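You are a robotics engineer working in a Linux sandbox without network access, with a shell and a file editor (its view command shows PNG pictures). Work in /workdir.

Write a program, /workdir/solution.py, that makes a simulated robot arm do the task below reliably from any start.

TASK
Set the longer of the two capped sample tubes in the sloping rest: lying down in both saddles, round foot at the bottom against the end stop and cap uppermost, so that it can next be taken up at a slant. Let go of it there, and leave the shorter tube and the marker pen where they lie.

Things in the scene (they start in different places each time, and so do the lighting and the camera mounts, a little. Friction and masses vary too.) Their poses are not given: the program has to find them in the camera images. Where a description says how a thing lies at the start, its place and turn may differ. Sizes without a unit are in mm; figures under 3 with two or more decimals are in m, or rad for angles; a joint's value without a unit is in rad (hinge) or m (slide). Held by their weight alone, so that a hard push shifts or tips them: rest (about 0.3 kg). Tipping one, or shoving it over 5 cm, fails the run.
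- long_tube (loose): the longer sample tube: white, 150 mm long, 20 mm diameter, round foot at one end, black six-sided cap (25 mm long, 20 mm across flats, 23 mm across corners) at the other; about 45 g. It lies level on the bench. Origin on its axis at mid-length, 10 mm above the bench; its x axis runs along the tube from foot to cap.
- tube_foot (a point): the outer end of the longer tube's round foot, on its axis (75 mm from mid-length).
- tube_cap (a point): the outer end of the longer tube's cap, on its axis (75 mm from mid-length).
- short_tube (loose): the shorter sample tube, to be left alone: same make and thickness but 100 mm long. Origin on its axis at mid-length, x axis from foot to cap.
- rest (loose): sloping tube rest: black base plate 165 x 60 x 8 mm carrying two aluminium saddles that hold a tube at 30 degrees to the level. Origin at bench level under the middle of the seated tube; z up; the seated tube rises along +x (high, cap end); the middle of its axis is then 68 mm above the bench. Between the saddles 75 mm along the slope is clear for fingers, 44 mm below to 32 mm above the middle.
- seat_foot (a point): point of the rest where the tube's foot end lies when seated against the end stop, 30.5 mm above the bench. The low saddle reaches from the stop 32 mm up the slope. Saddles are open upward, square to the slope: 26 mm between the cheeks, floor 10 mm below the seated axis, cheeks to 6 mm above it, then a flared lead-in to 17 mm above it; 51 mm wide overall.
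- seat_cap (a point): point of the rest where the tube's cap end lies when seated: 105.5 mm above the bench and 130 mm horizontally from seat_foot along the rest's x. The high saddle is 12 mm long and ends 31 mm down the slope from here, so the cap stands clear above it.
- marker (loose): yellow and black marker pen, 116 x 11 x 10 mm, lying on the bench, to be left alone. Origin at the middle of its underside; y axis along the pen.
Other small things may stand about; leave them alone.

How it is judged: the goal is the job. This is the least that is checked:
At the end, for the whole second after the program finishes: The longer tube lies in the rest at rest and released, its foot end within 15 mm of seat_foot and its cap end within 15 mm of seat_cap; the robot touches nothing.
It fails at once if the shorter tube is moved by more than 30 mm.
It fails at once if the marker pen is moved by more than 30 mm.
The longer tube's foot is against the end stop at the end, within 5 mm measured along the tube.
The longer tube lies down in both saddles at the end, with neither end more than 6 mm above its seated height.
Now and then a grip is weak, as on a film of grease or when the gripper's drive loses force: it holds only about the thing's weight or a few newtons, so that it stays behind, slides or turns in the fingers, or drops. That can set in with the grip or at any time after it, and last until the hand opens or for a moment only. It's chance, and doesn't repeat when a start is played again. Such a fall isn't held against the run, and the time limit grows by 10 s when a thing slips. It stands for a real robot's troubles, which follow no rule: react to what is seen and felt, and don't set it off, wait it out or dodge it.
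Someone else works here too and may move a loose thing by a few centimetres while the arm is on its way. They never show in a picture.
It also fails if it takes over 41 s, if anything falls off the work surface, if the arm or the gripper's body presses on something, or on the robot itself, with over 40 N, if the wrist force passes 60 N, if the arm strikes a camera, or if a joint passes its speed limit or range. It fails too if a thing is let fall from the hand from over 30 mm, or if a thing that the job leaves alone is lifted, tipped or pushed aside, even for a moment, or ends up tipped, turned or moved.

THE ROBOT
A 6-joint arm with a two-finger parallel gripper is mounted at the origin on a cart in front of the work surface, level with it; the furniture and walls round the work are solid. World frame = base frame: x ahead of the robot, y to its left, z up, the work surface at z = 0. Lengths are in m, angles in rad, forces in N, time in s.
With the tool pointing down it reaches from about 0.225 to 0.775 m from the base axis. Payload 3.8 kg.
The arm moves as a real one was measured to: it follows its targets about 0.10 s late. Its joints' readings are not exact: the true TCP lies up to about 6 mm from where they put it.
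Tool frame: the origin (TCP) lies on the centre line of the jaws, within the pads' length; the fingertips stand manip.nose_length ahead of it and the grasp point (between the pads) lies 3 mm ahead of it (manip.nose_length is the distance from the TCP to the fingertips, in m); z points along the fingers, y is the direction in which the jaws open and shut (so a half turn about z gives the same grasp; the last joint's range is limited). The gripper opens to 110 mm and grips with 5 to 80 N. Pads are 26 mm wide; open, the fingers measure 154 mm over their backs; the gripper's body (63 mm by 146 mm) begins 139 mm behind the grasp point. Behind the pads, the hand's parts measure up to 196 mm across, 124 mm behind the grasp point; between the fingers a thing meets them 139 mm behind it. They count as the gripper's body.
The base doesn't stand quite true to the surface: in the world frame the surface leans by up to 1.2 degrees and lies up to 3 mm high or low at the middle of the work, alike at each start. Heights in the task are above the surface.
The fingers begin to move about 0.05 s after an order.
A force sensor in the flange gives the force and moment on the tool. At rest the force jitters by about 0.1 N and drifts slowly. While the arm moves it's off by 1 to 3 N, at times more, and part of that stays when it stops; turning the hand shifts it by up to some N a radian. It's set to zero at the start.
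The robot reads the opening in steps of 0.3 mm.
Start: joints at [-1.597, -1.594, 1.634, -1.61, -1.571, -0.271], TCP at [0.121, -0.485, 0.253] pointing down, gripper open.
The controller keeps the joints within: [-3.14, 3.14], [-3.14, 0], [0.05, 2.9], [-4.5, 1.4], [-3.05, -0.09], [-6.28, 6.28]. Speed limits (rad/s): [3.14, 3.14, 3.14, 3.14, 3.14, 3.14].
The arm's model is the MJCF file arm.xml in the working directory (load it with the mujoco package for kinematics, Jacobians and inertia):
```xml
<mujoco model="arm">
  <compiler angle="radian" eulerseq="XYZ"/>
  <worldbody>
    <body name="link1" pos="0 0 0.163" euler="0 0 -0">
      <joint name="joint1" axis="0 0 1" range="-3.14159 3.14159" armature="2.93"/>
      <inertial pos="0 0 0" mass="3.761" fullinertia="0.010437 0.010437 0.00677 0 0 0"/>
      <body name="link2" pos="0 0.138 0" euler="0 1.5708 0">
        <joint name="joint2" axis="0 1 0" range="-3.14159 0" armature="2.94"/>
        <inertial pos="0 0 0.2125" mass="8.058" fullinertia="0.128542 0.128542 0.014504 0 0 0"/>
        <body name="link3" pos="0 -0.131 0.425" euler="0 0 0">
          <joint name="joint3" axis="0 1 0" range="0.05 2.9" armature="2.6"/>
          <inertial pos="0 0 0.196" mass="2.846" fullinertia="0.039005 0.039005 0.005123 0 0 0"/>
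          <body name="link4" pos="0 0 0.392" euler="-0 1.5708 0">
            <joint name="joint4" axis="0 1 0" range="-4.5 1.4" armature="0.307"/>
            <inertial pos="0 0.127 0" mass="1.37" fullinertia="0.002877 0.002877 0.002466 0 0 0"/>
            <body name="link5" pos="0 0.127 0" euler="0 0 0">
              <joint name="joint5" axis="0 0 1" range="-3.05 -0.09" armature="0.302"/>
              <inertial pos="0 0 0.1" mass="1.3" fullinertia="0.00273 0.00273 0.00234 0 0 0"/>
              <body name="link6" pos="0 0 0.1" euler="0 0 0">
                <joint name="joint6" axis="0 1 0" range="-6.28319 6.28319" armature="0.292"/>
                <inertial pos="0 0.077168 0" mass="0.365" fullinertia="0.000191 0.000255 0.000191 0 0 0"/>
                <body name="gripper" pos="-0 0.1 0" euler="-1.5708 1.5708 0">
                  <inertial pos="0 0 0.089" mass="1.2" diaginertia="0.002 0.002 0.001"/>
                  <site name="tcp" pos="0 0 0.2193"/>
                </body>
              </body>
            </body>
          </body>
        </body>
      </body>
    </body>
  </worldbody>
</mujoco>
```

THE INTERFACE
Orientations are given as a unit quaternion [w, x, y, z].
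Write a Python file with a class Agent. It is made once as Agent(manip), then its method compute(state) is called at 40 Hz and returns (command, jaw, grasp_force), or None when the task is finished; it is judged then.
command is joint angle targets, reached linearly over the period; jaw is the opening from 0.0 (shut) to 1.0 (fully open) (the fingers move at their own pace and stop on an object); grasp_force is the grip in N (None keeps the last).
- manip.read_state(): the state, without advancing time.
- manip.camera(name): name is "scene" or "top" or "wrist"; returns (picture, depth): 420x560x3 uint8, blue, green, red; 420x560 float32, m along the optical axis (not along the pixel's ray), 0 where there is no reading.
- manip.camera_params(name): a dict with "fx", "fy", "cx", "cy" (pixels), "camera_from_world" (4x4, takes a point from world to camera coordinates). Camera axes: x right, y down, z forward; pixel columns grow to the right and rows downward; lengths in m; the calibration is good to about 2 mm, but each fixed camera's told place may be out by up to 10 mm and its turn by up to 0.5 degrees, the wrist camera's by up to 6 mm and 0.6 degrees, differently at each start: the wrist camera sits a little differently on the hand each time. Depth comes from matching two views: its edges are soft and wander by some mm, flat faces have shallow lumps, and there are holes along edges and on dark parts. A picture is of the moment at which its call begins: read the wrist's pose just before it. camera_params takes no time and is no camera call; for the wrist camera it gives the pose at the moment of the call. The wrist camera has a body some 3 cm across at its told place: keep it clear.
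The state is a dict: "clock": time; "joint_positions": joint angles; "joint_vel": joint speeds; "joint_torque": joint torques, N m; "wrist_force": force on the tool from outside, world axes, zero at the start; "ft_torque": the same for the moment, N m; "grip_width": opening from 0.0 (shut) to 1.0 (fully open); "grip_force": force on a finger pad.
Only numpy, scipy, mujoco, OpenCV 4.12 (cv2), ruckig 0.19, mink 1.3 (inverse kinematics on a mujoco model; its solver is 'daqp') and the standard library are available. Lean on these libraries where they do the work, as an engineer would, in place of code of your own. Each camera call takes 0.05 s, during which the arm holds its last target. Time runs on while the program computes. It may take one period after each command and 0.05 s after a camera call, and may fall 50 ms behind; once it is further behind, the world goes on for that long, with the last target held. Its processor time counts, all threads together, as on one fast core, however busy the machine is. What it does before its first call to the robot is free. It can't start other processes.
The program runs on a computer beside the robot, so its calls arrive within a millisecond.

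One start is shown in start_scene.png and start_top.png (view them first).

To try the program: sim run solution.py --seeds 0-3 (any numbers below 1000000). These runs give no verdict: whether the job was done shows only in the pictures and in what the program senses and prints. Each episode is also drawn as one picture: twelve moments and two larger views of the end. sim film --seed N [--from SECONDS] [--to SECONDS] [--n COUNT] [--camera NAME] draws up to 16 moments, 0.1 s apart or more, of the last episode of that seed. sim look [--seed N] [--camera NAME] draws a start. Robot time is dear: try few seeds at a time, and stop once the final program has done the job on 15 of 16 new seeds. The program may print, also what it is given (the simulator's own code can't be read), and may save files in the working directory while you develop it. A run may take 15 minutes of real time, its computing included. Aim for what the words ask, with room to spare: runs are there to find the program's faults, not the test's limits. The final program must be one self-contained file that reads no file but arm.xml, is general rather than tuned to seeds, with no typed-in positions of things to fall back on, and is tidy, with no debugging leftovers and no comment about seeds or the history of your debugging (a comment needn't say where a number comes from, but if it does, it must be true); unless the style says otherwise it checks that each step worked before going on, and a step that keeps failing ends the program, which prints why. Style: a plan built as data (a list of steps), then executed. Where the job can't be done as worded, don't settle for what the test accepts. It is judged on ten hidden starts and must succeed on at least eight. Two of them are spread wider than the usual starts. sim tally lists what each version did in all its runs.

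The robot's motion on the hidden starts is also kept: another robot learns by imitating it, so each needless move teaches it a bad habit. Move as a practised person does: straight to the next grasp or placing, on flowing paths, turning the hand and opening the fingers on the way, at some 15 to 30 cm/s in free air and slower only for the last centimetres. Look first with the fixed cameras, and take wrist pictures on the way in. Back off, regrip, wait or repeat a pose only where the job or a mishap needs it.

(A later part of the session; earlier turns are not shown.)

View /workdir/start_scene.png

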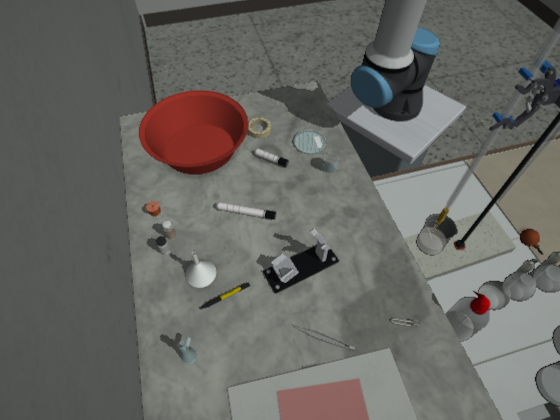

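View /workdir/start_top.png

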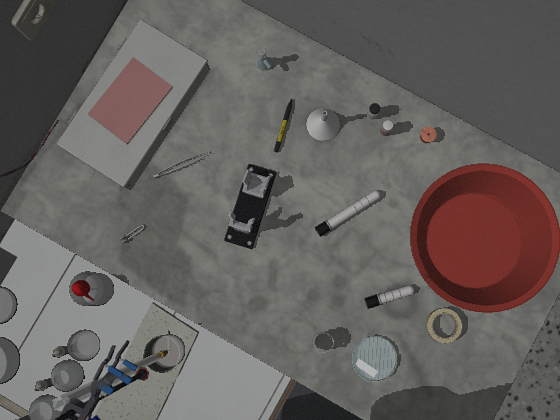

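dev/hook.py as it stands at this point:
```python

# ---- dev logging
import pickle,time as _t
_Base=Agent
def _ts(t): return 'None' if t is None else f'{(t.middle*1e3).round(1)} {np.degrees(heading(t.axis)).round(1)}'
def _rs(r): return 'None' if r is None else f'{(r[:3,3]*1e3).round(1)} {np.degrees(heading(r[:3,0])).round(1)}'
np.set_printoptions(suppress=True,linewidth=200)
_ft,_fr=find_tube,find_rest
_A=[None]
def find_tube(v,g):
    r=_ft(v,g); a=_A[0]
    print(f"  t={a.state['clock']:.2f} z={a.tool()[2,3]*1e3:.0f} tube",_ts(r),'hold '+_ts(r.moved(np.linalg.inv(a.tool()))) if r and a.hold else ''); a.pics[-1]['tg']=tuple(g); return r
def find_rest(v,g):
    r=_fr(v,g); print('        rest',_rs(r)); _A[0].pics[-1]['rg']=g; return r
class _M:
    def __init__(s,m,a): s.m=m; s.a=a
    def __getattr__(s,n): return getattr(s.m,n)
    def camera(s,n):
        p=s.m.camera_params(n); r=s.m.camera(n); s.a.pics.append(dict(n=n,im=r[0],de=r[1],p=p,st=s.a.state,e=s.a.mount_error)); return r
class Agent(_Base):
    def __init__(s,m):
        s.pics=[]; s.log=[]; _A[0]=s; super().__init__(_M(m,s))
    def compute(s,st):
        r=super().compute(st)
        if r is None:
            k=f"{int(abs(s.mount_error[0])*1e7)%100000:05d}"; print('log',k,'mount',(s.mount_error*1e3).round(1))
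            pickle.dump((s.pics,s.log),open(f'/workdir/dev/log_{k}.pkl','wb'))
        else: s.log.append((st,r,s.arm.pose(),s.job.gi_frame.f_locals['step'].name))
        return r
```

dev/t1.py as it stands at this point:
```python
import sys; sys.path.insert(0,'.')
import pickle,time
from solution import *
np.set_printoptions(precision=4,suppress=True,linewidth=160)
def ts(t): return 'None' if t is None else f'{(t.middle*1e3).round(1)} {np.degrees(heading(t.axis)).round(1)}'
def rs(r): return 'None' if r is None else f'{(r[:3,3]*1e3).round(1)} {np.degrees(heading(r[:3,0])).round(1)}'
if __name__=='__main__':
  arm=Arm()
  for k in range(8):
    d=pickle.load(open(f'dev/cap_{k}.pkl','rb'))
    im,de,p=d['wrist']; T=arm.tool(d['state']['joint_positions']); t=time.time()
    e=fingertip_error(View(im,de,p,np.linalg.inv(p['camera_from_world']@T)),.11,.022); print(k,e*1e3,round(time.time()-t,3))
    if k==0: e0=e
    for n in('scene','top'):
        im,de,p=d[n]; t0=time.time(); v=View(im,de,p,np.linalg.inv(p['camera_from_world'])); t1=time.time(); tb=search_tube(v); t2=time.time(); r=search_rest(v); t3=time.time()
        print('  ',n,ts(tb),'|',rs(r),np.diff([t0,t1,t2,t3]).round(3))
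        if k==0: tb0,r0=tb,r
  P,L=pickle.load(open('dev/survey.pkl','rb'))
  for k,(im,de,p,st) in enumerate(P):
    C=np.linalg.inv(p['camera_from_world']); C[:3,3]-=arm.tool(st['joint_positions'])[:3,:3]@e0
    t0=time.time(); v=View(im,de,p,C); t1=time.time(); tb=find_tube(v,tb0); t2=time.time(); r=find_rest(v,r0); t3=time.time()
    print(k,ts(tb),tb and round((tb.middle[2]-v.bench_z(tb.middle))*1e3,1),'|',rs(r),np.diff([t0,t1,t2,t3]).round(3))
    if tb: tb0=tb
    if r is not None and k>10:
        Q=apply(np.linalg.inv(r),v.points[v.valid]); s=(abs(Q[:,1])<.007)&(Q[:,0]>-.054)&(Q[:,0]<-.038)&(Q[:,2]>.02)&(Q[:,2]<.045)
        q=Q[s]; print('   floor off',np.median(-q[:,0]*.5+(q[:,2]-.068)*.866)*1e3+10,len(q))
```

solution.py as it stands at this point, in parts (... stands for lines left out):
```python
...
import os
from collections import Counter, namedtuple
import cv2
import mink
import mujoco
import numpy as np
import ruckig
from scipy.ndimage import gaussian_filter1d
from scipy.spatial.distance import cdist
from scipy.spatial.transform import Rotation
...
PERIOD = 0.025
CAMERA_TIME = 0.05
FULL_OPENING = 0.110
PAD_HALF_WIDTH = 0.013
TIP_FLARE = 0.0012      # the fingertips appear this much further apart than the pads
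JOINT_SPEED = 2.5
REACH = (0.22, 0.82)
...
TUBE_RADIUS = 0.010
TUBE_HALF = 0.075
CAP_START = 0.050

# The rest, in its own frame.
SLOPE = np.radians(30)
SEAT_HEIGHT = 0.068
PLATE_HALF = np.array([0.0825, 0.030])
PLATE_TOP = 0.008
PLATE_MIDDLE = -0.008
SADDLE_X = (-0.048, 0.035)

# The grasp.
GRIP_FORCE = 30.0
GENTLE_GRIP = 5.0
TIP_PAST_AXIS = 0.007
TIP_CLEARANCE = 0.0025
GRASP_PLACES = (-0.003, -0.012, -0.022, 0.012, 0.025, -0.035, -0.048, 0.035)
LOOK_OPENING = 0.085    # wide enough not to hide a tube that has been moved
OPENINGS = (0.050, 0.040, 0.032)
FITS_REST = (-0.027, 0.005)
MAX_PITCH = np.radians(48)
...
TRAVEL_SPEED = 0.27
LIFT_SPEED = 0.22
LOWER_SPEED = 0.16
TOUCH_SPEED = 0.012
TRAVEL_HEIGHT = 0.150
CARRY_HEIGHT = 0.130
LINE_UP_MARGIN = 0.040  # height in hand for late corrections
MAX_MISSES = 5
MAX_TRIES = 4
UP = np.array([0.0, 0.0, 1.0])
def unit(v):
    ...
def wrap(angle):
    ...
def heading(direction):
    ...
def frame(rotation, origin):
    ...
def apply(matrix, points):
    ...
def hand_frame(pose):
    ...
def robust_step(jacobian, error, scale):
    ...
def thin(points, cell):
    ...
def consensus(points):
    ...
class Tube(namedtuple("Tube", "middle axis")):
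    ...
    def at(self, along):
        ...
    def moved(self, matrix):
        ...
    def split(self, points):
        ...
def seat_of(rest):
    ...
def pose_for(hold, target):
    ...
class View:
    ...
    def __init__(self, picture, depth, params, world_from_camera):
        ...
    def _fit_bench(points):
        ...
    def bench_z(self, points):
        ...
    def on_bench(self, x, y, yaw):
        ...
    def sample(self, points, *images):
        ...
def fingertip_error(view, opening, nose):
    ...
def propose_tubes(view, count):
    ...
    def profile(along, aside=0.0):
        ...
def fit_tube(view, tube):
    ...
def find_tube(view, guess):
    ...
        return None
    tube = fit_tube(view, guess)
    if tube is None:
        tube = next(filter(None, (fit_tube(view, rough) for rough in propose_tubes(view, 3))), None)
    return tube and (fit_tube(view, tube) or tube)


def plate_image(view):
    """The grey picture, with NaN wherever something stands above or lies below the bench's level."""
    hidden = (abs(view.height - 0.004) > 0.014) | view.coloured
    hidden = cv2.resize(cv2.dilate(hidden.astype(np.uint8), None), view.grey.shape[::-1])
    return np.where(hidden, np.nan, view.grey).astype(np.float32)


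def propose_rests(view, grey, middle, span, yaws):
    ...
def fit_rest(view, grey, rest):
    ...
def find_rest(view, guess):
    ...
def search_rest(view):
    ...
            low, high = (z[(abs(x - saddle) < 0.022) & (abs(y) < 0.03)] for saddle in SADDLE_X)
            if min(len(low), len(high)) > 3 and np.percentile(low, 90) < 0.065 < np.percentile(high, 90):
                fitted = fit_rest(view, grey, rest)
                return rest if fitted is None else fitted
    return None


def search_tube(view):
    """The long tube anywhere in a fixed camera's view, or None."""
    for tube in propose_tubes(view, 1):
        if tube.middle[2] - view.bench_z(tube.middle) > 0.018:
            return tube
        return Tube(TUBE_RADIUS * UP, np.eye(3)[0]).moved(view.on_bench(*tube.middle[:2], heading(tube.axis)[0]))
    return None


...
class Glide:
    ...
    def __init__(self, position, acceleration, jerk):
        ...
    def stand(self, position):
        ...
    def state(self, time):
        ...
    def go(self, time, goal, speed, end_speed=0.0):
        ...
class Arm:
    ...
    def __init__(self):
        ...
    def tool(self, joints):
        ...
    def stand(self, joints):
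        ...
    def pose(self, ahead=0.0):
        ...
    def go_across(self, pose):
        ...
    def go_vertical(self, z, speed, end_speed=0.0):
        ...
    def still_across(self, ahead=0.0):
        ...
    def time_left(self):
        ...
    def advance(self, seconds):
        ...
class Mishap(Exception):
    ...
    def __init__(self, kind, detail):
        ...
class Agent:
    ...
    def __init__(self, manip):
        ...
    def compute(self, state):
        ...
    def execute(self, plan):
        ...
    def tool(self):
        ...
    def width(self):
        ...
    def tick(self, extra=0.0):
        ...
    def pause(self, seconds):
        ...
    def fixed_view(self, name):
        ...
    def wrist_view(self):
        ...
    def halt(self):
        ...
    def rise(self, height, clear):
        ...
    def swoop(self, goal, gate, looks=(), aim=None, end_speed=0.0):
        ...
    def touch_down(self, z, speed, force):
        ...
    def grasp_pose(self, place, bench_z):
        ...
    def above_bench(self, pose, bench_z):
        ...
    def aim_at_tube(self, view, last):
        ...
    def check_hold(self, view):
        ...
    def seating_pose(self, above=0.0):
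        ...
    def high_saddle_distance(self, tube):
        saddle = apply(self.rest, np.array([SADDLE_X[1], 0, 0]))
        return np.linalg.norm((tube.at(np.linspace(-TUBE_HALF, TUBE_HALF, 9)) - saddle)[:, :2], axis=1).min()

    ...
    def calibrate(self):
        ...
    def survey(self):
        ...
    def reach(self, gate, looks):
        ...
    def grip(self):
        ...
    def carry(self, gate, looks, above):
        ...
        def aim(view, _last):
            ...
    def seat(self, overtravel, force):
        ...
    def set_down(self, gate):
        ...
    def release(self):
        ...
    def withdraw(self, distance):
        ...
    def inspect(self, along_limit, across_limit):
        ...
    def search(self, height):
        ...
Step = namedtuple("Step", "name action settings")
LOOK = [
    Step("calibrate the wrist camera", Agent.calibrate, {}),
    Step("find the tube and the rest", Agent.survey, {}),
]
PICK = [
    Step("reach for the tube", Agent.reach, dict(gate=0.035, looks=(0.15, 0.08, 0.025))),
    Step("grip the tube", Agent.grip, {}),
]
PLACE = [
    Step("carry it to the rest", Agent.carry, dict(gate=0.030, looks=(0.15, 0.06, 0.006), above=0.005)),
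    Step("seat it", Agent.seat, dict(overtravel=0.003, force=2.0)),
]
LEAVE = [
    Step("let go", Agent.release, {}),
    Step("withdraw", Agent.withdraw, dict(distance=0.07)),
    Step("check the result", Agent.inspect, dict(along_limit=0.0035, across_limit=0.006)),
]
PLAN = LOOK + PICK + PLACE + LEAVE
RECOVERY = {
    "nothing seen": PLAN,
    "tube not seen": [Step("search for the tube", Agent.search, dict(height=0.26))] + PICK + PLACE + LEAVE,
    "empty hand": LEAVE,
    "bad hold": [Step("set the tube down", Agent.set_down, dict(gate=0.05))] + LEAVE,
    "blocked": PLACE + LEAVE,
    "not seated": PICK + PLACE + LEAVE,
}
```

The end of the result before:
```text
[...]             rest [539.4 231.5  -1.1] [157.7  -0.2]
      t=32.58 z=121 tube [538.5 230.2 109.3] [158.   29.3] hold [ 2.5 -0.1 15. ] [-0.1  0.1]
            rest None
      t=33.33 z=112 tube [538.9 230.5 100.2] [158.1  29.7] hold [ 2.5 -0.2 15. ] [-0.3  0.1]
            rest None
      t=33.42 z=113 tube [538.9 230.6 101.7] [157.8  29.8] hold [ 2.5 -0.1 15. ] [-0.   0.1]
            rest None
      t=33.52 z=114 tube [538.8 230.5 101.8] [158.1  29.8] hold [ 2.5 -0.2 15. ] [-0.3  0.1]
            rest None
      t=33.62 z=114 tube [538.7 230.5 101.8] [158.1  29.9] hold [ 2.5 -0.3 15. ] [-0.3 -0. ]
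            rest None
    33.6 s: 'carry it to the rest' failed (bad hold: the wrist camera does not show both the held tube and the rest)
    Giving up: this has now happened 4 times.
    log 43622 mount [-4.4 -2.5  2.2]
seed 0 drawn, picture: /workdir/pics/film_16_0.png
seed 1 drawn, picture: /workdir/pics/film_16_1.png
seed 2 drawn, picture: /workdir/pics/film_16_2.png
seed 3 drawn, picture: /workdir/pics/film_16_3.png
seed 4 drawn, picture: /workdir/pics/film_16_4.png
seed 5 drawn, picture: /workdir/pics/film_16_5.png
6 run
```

```bash
cd /workdir; ls -la dev/log*; cat > dev/t3.py <<'E'
import sys,glob; sys.path.insert(0,'.'); sys.path.insert(0,'dev')
from t1 import *
arm=Arm()
def mk(p):
    C=np.linalg.inv(p['p']['camera_from_world']); C[:3,3]-=arm.tool(p['st']['joint_positions'])[:3,:3]@p['e']
    return View(p['im'],p['de'],p['p'],C)
def draw(v,im,r,c):
    q=apply(v.camera_from_world@r,np.array([[PLATE_MIDDLE+a*PLATE_HALF[0],b*.03,.008] for a,b in((1,1),(1,-1),(-1,-1),(-1,1))]))
    cv2.polylines(im,[(q[:,:2]/q[:,2:]*v.focal+v.centre).round().astype(np.int32)],True,c,1)
if __name__=='__main__':
  o=[]
  for k,idx in(('29129',(0,1,2,3)),('01692',(0,1,2,3)),('10815',(0,1,2,3))):
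    P,L=pickle.load(open(f'dev/log_{k}.pkl','rb')); P=[p for p in P if 'rg' in p]; row=[]
    for i in idx:
        p=P[i]; v=mk(p); g=plate_image(v); im=p['im'].copy(); im[np.isnan(g)]=im[np.isnan(g)]//2+np.uint8([100,0,0])
        rough=propose_rests(v,g,p['rg'][:2,3],.075,heading(p['rg'][:3,0])[0]+np.radians(np.arange(-25,26,5)))[0]; draw(v,im,rough,(0,0,255))
        r=find_rest(v,p['rg'])
        if r is not None: draw(v,im,r,(0,255,0))
        cv2.putText(im,str(v.bench_grey),(5,25),0,.8,(0,255,0),2); row.append(im)
    o.append(np.hstack(row))
  cv2.imwrite('dev/o.png',np.vstack(o))
E
python dev/t3.py
```

View /workdir/dev/o.png

View /workdir/pics/film_16_5.png

```text
-rw-r--r-- 1 agent agent 18286738 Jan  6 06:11 dev/log_01692.pkl
-rw-r--r-- 1 agent agent 18303278 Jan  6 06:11 dev/log_10815.pkl
-rw-r--r-- 1 agent agent 41667658 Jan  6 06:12 dev/log_29129.pkl
-rw-r--r-- 1 agent agent 16643203 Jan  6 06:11 dev/log_36136.pkl
-rw-r--r-- 1 agent agent 67108864 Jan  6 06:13 dev/log_43622.pkl
-rw-r--r-- 1 agent agent 16640378 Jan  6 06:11 dev/log_45981.pkl
```

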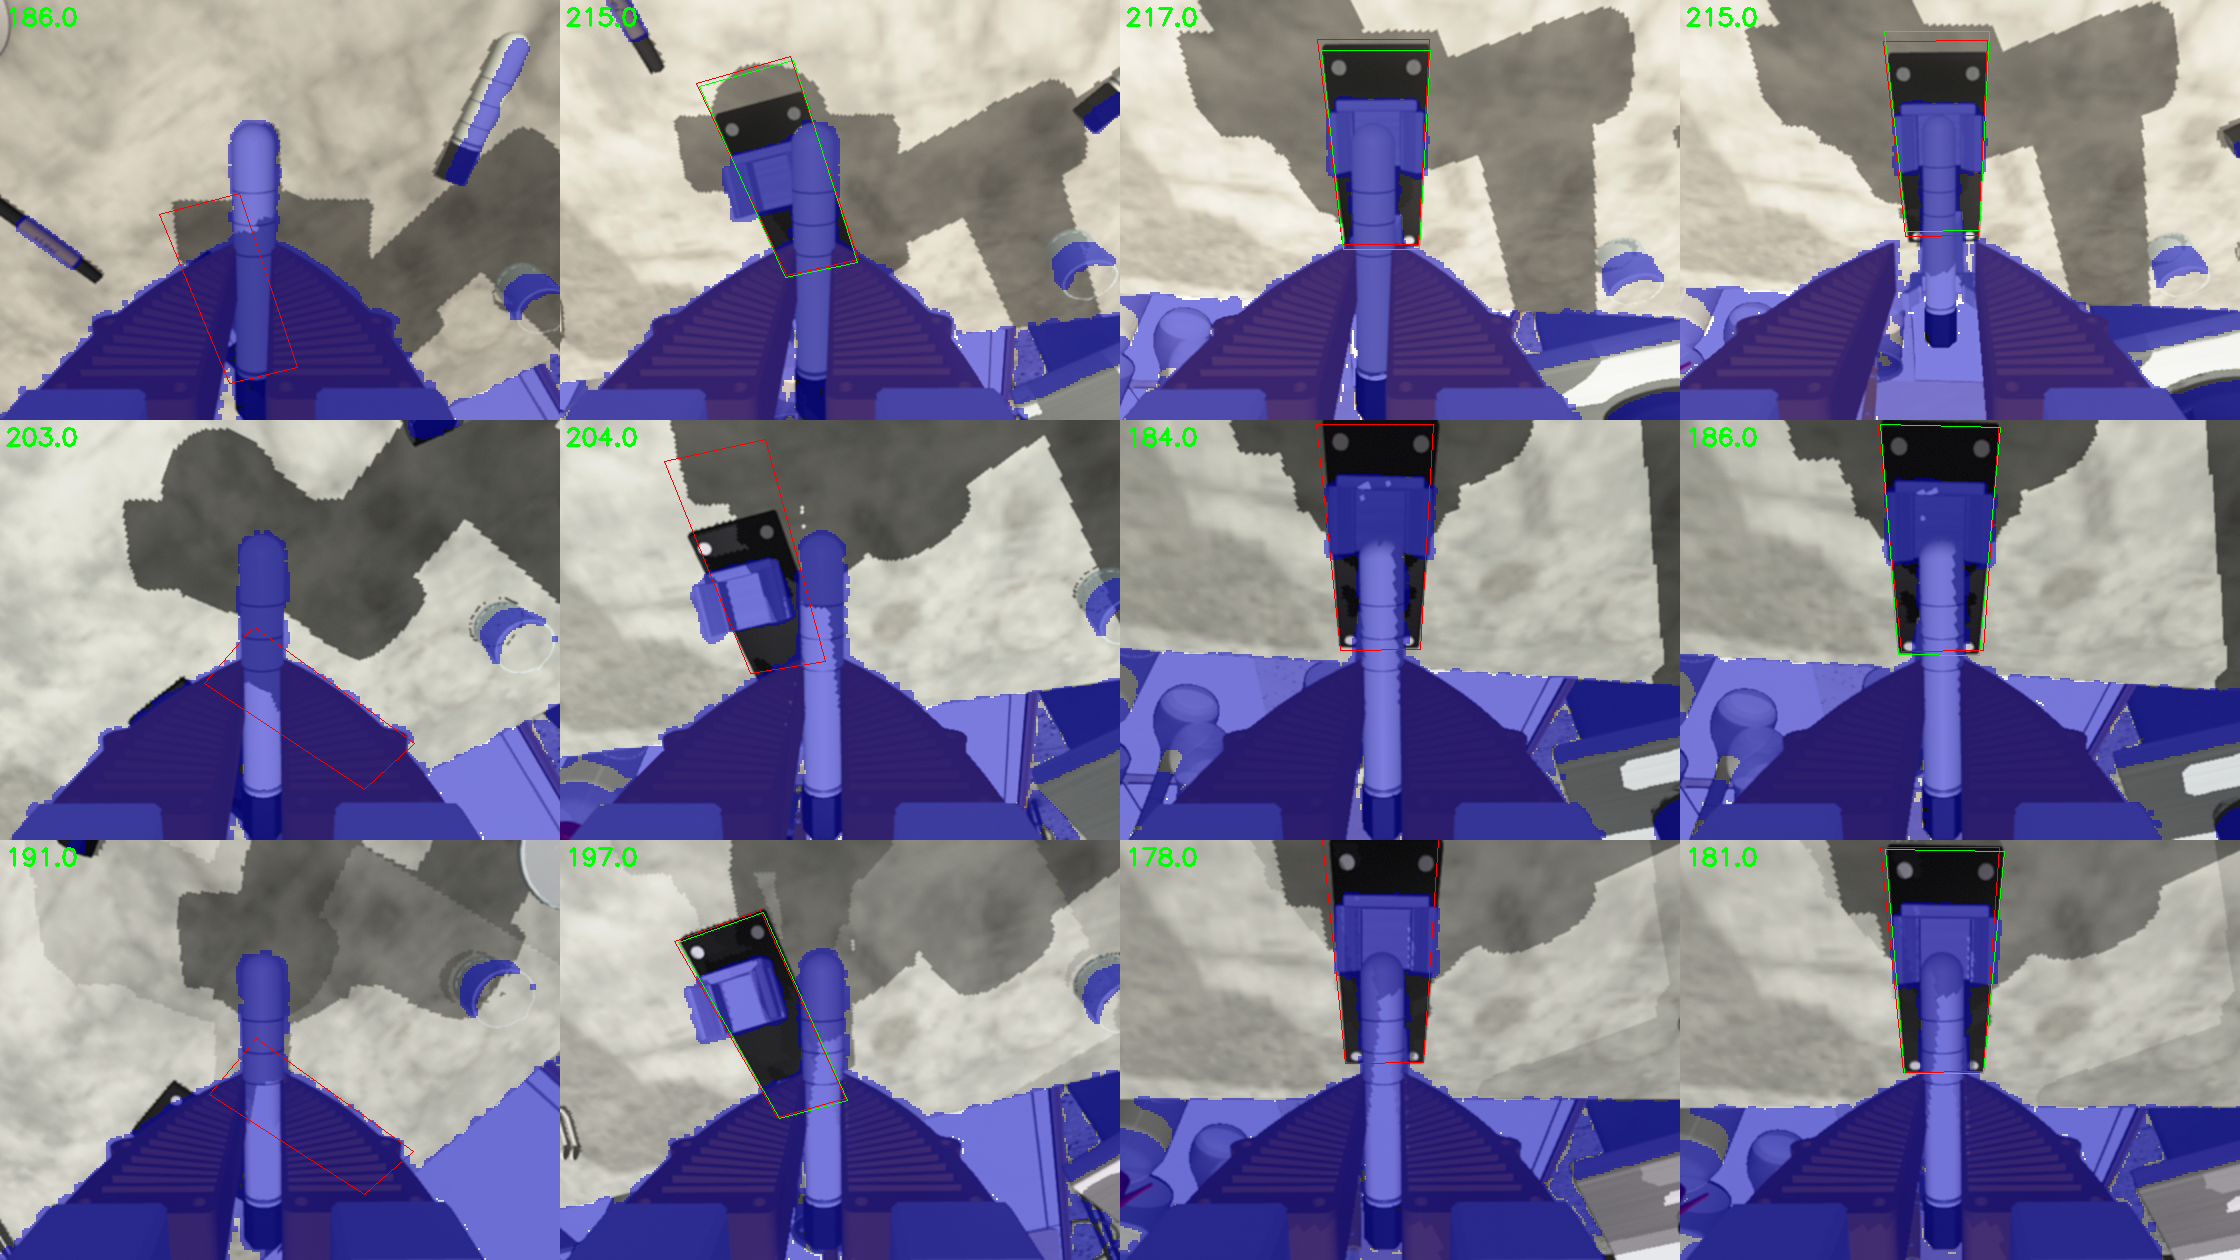

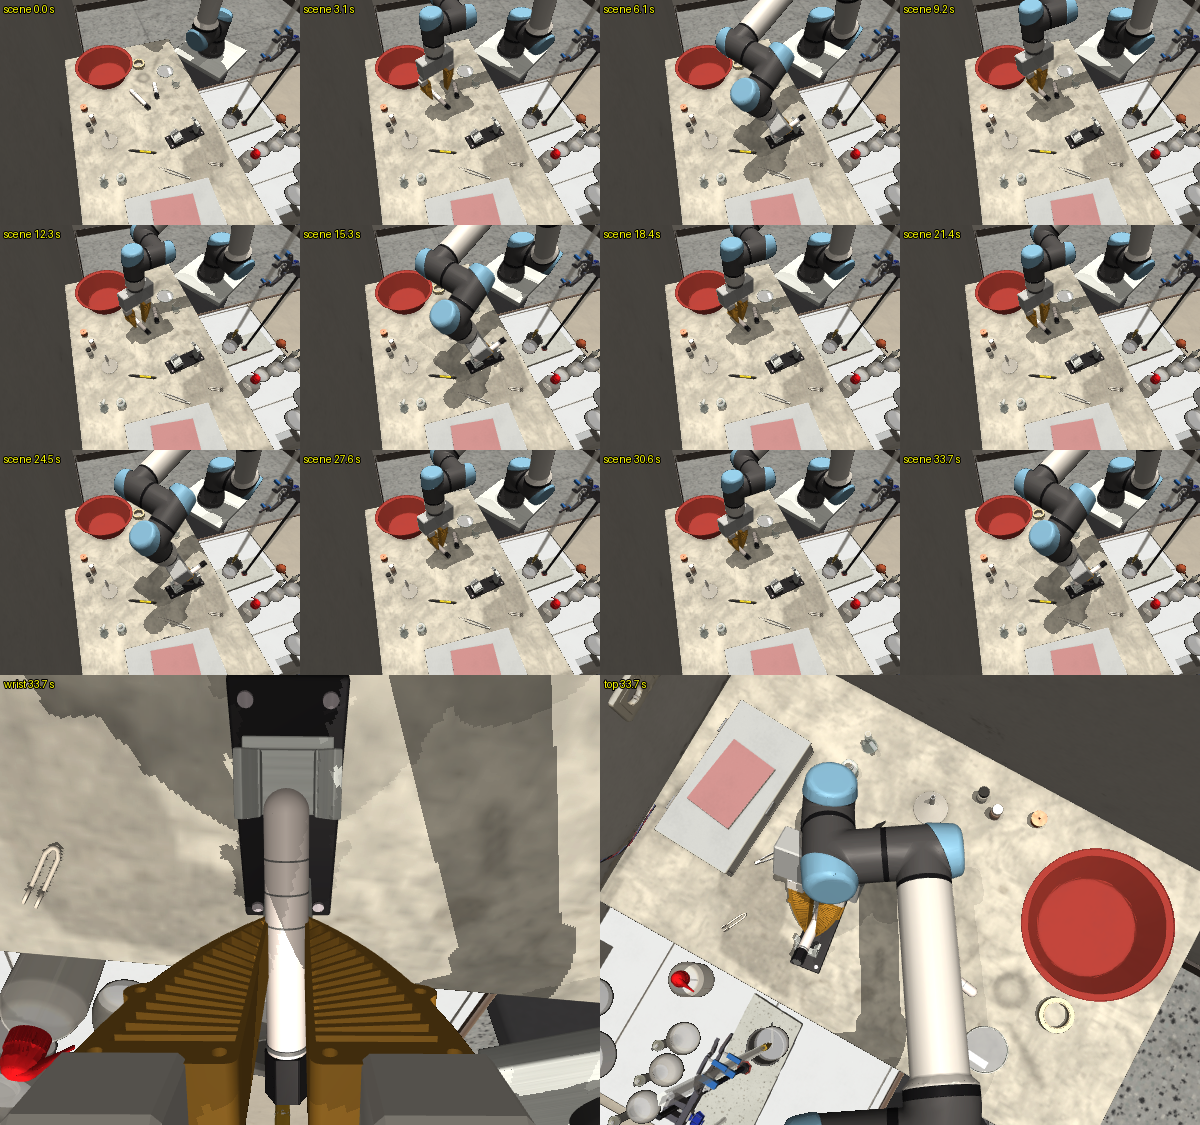

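```bash
cd /workdir; rm dev/log_43622.pkl; mkdir -p dev/old; cp dev/log_*.pkl dev/old/; sed -i 's/pickle.dump((s.pics,s.log)/pickle.dump((s.pics[:30],s.log)/' dev/hook.py; python - <<'E'
s=open('solution.py').read()
a=s.index('def plate_image('); b=s.index('def search_tube(')
s=s[:a]+'''def propose_rests(view, middle, span, yaws, close):
    """Rough rests within `span` of `middle`, best first: dark rectangles on a paler ground.

    In a close view the depth is good enough to rule out shadows and to show the low saddle.
    """
    cell, half = 0.004, 25
    ticks = np.arange(-span - half * cell, span + half * cell, cell)
    grid = np.dstack(np.meshgrid(ticks + middle[0], ticks + middle[1]))
    tone, height = view.sample(np.dstack([grid, view.bench_z(grid) + PLATE_TOP / 2]), view.grey, view.height)
    dark = np.clip(np.log(view.bench_grey / (tone + 1)), 0, 1.5) - 0.5
    dark[abs(height - PLATE_TOP / 2) > 0.014] = 0
    layers = [dark]
    if close:
        dark[abs(height) < 0.003] = -1
        x, y = (view.points[(view.height > 0.02) & (view.height < 0.06)][:, :2] - middle[:2]).T
        layers.append(np.histogram2d(y, x, np.r_[ticks, ticks[-1] + cell] - cell / 2)[0] > 2)
    image = np.nan_to_num(np.dstack(layers)).astype(np.float32)

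    x, y = np.meshgrid(*[np.arange(-half, half + 1) * cell] * 2)
    found = []
    for yaw in yaws:
        cos, sin = np.cos(yaw), np.sin(yaw)
        along, aside = cos * x + sin * y, abs(cos * y - sin * x)
        off_plate = np.maximum(abs(along) - PLATE_HALF[0], aside - PLATE_HALF[1])
        off_saddle = np.maximum(abs(along + PLATE_MIDDLE - LOW_SADDLE_X) - 0.020, aside - 0.026)
        template = np.dstack([np.clip(-off / cell, -1, 1) * np.where(off < -0.014, 0.5, off < 0.014)
                              for off in (off_plate, off_saddle)[:len(layers)]])
        _, score, _, (column, row) = cv2.minMaxLoc(cv2.matchTemplate(image, template.astype(np.float32), cv2.TM_CCORR))
        found.append((score, *(grid[row + half, column + half] - PLATE_MIDDLE * np.array([cos, sin])), yaw))
    return [view.on_bench(*place[1:]) for place in sorted(found, reverse=True)]


def rest_edges(eye):
    """Points where the black plate meets something paler, seen from `eye` in the rest's frame.

    They lie on the plate's outline, round its screw heads and on the back of the end stop.
    Returns the points and their normals, which point from dark to pale.
    """
    edges = []
    for side in (-1, 1):
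        y = side * PLATE_HALF[1]
        z = 0.0 if side * (eye[1] - y) > 0 else PLATE_TOP
        edges += [(PLATE_MIDDLE + x, y, z, 0, side) for x in np.arange(-0.076, 0.077, 0.004)]
        x = PLATE_MIDDLE + side * PLATE_HALF[0]
        z = 0.0 if side * (eye[0] - x) > 0 else PLATE_TOP
        edges += [(x, y, z, side, 0) for y in np.arange(-0.024, 0.025, 0.004)]
    for x, y in SCREWS:
        edges += [(x - SCREW_RADIUS * cos, y - SCREW_RADIUS * sin, SCREW_TOP, cos, sin)
                  for cos, sin in unit(np.array([(1, 0), (2, 1), (2, -1), (-1, 0), (-2, 1), (-2, -1)]))]
    edges += [(STOP_BACK[0], y, STOP_BACK[1], 1, 0) for y in np.arange(-0.016, 0.017, 0.003)]
    edges = np.array(edges)
    return edges[:, :3], np.c_[edges[:, 3:], np.zeros(len(edges))]


def fit_rest(view, rest):
    """Fit the rest's edges to a close view; None if too few of them are there."""
    places, normals = rest_edges(apply(np.linalg.inv(rest), view.eye))
    jacobian = np.c_[normals[:, :2], np.cross(places, normals)[:, 2]]
    cover = cv2.dilate(np.where(view.coloured, 1, np.nan_to_num(view.height)), None)
    lengthwise = normals[:, 0] != 0
    for span in (0.006, 0.004, 0.003):
        steps = np.arange(-span, span, 0.0002)
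        lines = apply(rest, places[:, None] + steps[:, None] * normals[:, None])
        tone, height = view.sample(lines, view.grey, cover)
        visible = (height < places[:, 2:] + 0.015)[:, abs(steps) < 0.002].all(1) & np.isfinite(tone).all(1)
        tone = np.nan_to_num(tone)
        contrast = gaussian_filter1d(np.log(tone + 10), 3, order=1)
        nearby = abs(steps - steps[contrast.argmax(1), None]) < 0.001
        error = steps[(gaussian_filter1d(tone, 2, order=1) * nearby).argmax(1)]
        seen = visible & (contrast.max(1) > 0.025) & (tone.min(1) < 0.4 * view.bench_grey)
        if min((seen & lengthwise).sum(), (seen & ~lengthwise).sum()) < 10:
            return None
        step = np.zeros(3)
        for scale in (0.003, 0.002, 0.001, 0.0007):
            step += robust_step(jacobian[seen], (error - jacobian @ step)[seen], scale)
        rest = view.on_bench(*apply(rest, np.r_[step[:2], 0])[:2], heading(rest[:3, 0])[0] + step[2])
    agree = seen & (abs(error - jacobian @ step) < 0.0012)
    enough = all(agree[part].sum() >= max(10, 0.5 * visible[part].sum()) for part in (lengthwise, ~lengthwise))
    return rest if enough else None


def find_rest(view, guess):
    """The rest in a wrist view, near a guess, or None."""
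    if not view.sees_bench:
        return None
    yaw = heading(guess[:3, 0])[0]
    rest = fit_rest(view, view.on_bench(*guess[:2, 3], yaw))
    if rest is None:
        rough = propose_rests(view, guess[:3, 3], 0.075, yaw + np.radians(np.arange(-24, 25, 4)), close=True)
        rest = fit_rest(view, rough[0])
    return rest


def search_rest(view):
    """The rest anywhere in a fixed camera's view, or None; its saddles tell which end is which."""
    middle = np.median(view.points[view.in_reach & (abs(view.height) < 0.005)], 0)
    points = view.points[view.in_reach & (view.height > 0.02) & (view.height < 0.13)]
    for rough in propose_rests(view, middle, 0.35, np.radians(np.arange(0, 180, 5)), close=False)[:10]:
        turned = view.on_bench(*apply(rough, np.array([2 * PLATE_MIDDLE, 0, 0]))[:2], heading(-rough[:3, 0])[0])
        for rest in (rough, turned):
            x, y, z = apply(np.linalg.inv(rest), points).T
            low, high = (z[(abs(x - saddle) < 0.022) & (abs(y) < 0.03)] for saddle in (LOW_SADDLE_X, HIGH_SADDLE_X))
            if min(len(low), len(high)) > 3 and np.percentile(low, 90) < 0.065 < np.percentile(high, 90):
                return rest
    return None


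'''+s[b:]
s=s.replace("SADDLE_X = (-0.048, 0.035)\n","""LOW_SADDLE_X, HIGH_SADDLE_X = -0.052, 0.035
SCREWS = [(PLATE_MIDDLE + x, y) for x in (-0.0725, 0.0725) for y in (-0.021, 0.021)]
SCREW_RADIUS, SCREW_TOP = 0.0043, 0.010
STOP_BACK = (-0.0713, 0.0315)   # x and z of the end stop's outer top edge
""").replace("SADDLE_X[1]","HIGH_SADDLE_X")
open('solution.py','w').write(s)
E
cat > dev/t4.py <<'E'
import sys,glob; sys.path.insert(0,'.'); sys.path.insert(0,'dev')
from t3 import *
rng=np.random.default_rng(0)
def resid(v,r):
    pl,n=rest_edges(apply(np.linalg.inv(r),v.eye)); st=np.arange(-.003,.003,.0001)
    t,h=v.sample(apply(r,pl[:,None]+st[:,None]*n[:,None]),v.grey,v.height); e=st[gaussian_filter1d(np.nan_to_num(t),4,order=1).argmax(1)]*1e3
    e[~np.isfinite(t).all(1)|(np.nanmax(np.nan_to_num(h),1)>pl[:,2]+.015)]=np.nan
    g=[slice(0,39),slice(52,91),slice(39,52),slice(91,104),[104,105,106,110,111,112],[107,108,109,113,114,115],[116,117,118,122,123,124],[119,120,121,125,126,127],slice(128,None)]
    return np.array([np.nanmedian(e[i]) for i in g]).round(1)
import warnings; warnings.simplefilter('ignore')
for f in sorted(glob.glob(sys.argv[1])):
    P,L=pickle.load(open(f,'rb')); P=[p for p in P if 'rg' in p]; print(f)
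    ref=find_rest(mk(P[-1]),P[2]['rg'] if '29129' not in f else P[3]['rg'])
    for p in P[:5]:
        v=mk(p); t=time.time(); r=find_rest(v,p['rg']); t=time.time()-t; ok=bad=0
        for i in range(12):
            g=v.on_bench(*(ref[:2,3]+rng.uniform(-.04,.04,2)*rng.random()),heading(ref[:3,0])[0]+rng.uniform(-.25,.25)*rng.random()); q=find_rest(v,g)
            if q is not None:
                if np.linalg.norm(q[:2,3]-(ref if r is None else r)[:2,3])<.002: ok+=1
                else: bad+=1
        print('  ',rs(r),round(t,3),ok,bad,'' if r is None else resid(v,r))
P,L=pickle.load(open('dev/survey.pkl','rb'))
for im,de,p,st in P[11:]:
    v=View(im,de,p,np.linalg.inv(p['camera_from_world'])); r=find_rest(v,v.on_bench(.53,.18,2.6)); print(rs(r),resid(v,r))
E
python dev/t4.py 'dev/old/*.pkl'; python dev/t1.py | grep -e scene -e top
```

```text
dev/old/log_01692.pkl
   None 0.046 0 0 
   [471.  217.5  -2.6] [154.5  -0.1] 0.017 12 0 [-0.2 -0.7 -0.5  nan -0.  -0.3  nan  nan -1.1]
   [470.8 217.6  -3. ] [153.8  -0.1] 0.012 12 0 [-0.3 -0.4  nan -0.7  0.3 -0.7  0.1 -0.2 -0.5]
   [471.  217.6  -2.9] [153.8  -0.1] 0.01 12 0 [-0.4 -0.3  nan -0.8  0.3 -0.7  0.1 -0.3 -0.6]
   [470.7 218.1  -2.9] [153.8  -0. ] 0.014 12 0 [-0.3 -0.4 -1.  -1.   0.2 -0.7 -0.5 -0.  -0.8]
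dev/old/log_10815.pkl
   None 0.049 0 0 
   [487.5 201.5  -3. ] [149.7   0.1] 0.04 12 0 [-0.3 -0.6 -0.3  nan  0.1 -0.1  nan  nan -1. ]
   [487.5 201.6  -3.4] [149.    0.1] 0.013 12 0 [-0.3 -0.3  nan -0.8  0.5 -0.6 -0.  -0.2 -0.4]
   [487.6 201.5  -3.2] [149.    0.1] 0.011 12 0 [-0.3 -0.3  nan -0.9  0.4 -0.5 -0.  -0.3 -0.6]
   [487.1 202.   -3.2] [149.    0.1] 0.011 12 0 [-0.3 -0.3 -0.8 -1.   0.1 -0.2 -0.4  0.2 -1.1]
dev/old/log_29129.pkl
   scene [451.6 -38.6  -6.5] [65.7  1.5] | [526.7 191.6 -10.4] [150.   -0.1] [0.011 0.015 0.058]
   top [462.6 -44.6   9.6] [67.9  1.2] | [534.6 187.4   4.4] [150.   -0.5] [0.012 0.014 0.061]
   scene [600.7 -20.2   0.9] [96.5  1. ] | [514.8 163.6  -6.9] [155.   -0.3] [0.009 0.013 0.046]
   top [582.7 -11.4   1.7] [92.9  0.9] | [497.  173.6  -6.3] [155.   -0.3] [0.012 0.026 0.049]
   scene [535.9 -11.1   2. ] [92.6  0.6] | [472.5 217.9  -6.6] [155.   -0.6] [0.012 0.019 0.067]
   top [531.7 -19.3   8.5] [92.1  0.3] | [466.5 209.5  -1.1] [155.   -0.5] [0.014 0.016 0.068]
   scene [458.6 -74.9   9.2] [51.8  1.3] | [577.  221.5   6.5] [170.   -0.3] [0.011 0.017 0.068]
   top [470.8 -74.9   7.7] [53.8  1. ] | [588.2 219.9   3. ] [170.   -0.7] [0.011 0.014 0.055]
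   scene [487.3 -20.   14.7] [66.6  0.9] | [482.7 201.1   7.7] [150.   -0.1] [0.011 0.018 0.054]
   top [480.  -16.8  -8.2] [70.3  0.9] | [476.7 206.1 -15.2] [150.   -0.1] [0.01  0.018 0.056]
   scene [544.6 -49.8  12.5] [83.2  0.7] | [542.7 233.5   5.8] [160.   -0.4] [0.009 0.016 0.048]
   top [536.3 -47.5  -4. ] [79.7  0.7] | [537.3 237.1 -10.9] [155.   -0.5] [0.009 0.014 0.048]
   scene [456.1 -54.1   8. ] [83.8  1. ] | [453.2 198.    2.1] [130.    0.1] [0.008 0.011 0.05 ]
   top [442.3 -55.9  10.6] [89.1  0.5] | [442.7 192.6   2.5] [130.   -0.3] [0.008 0.014 0.048]
   scene [592.6  10.2   4.8] [76.   1.1] | [518.7 173.7  -3.1] [135.    0.3] [0.009 0.015 0.048]
   top [601.2   5.4  11.6] [75.3  1. ] | [525.4 167.3   2.2] [135.   -0.3] [0.009 0.014 0.045]
Traceback (most recent call last):
  File "/workdir/dev/t4.py", line 17, in <module>
    g=v.on_bench(*(ref[:2,3]+rng.uniform(-.04,.04,2)*rng.random()),heading(ref[:3,0])[0]+rng.uniform(-.25,.25)*rng.random()); q=find_rest(v,g)
                   ~~~^^^^^^
TypeError: 'NoneType' object is not subscriptable
```

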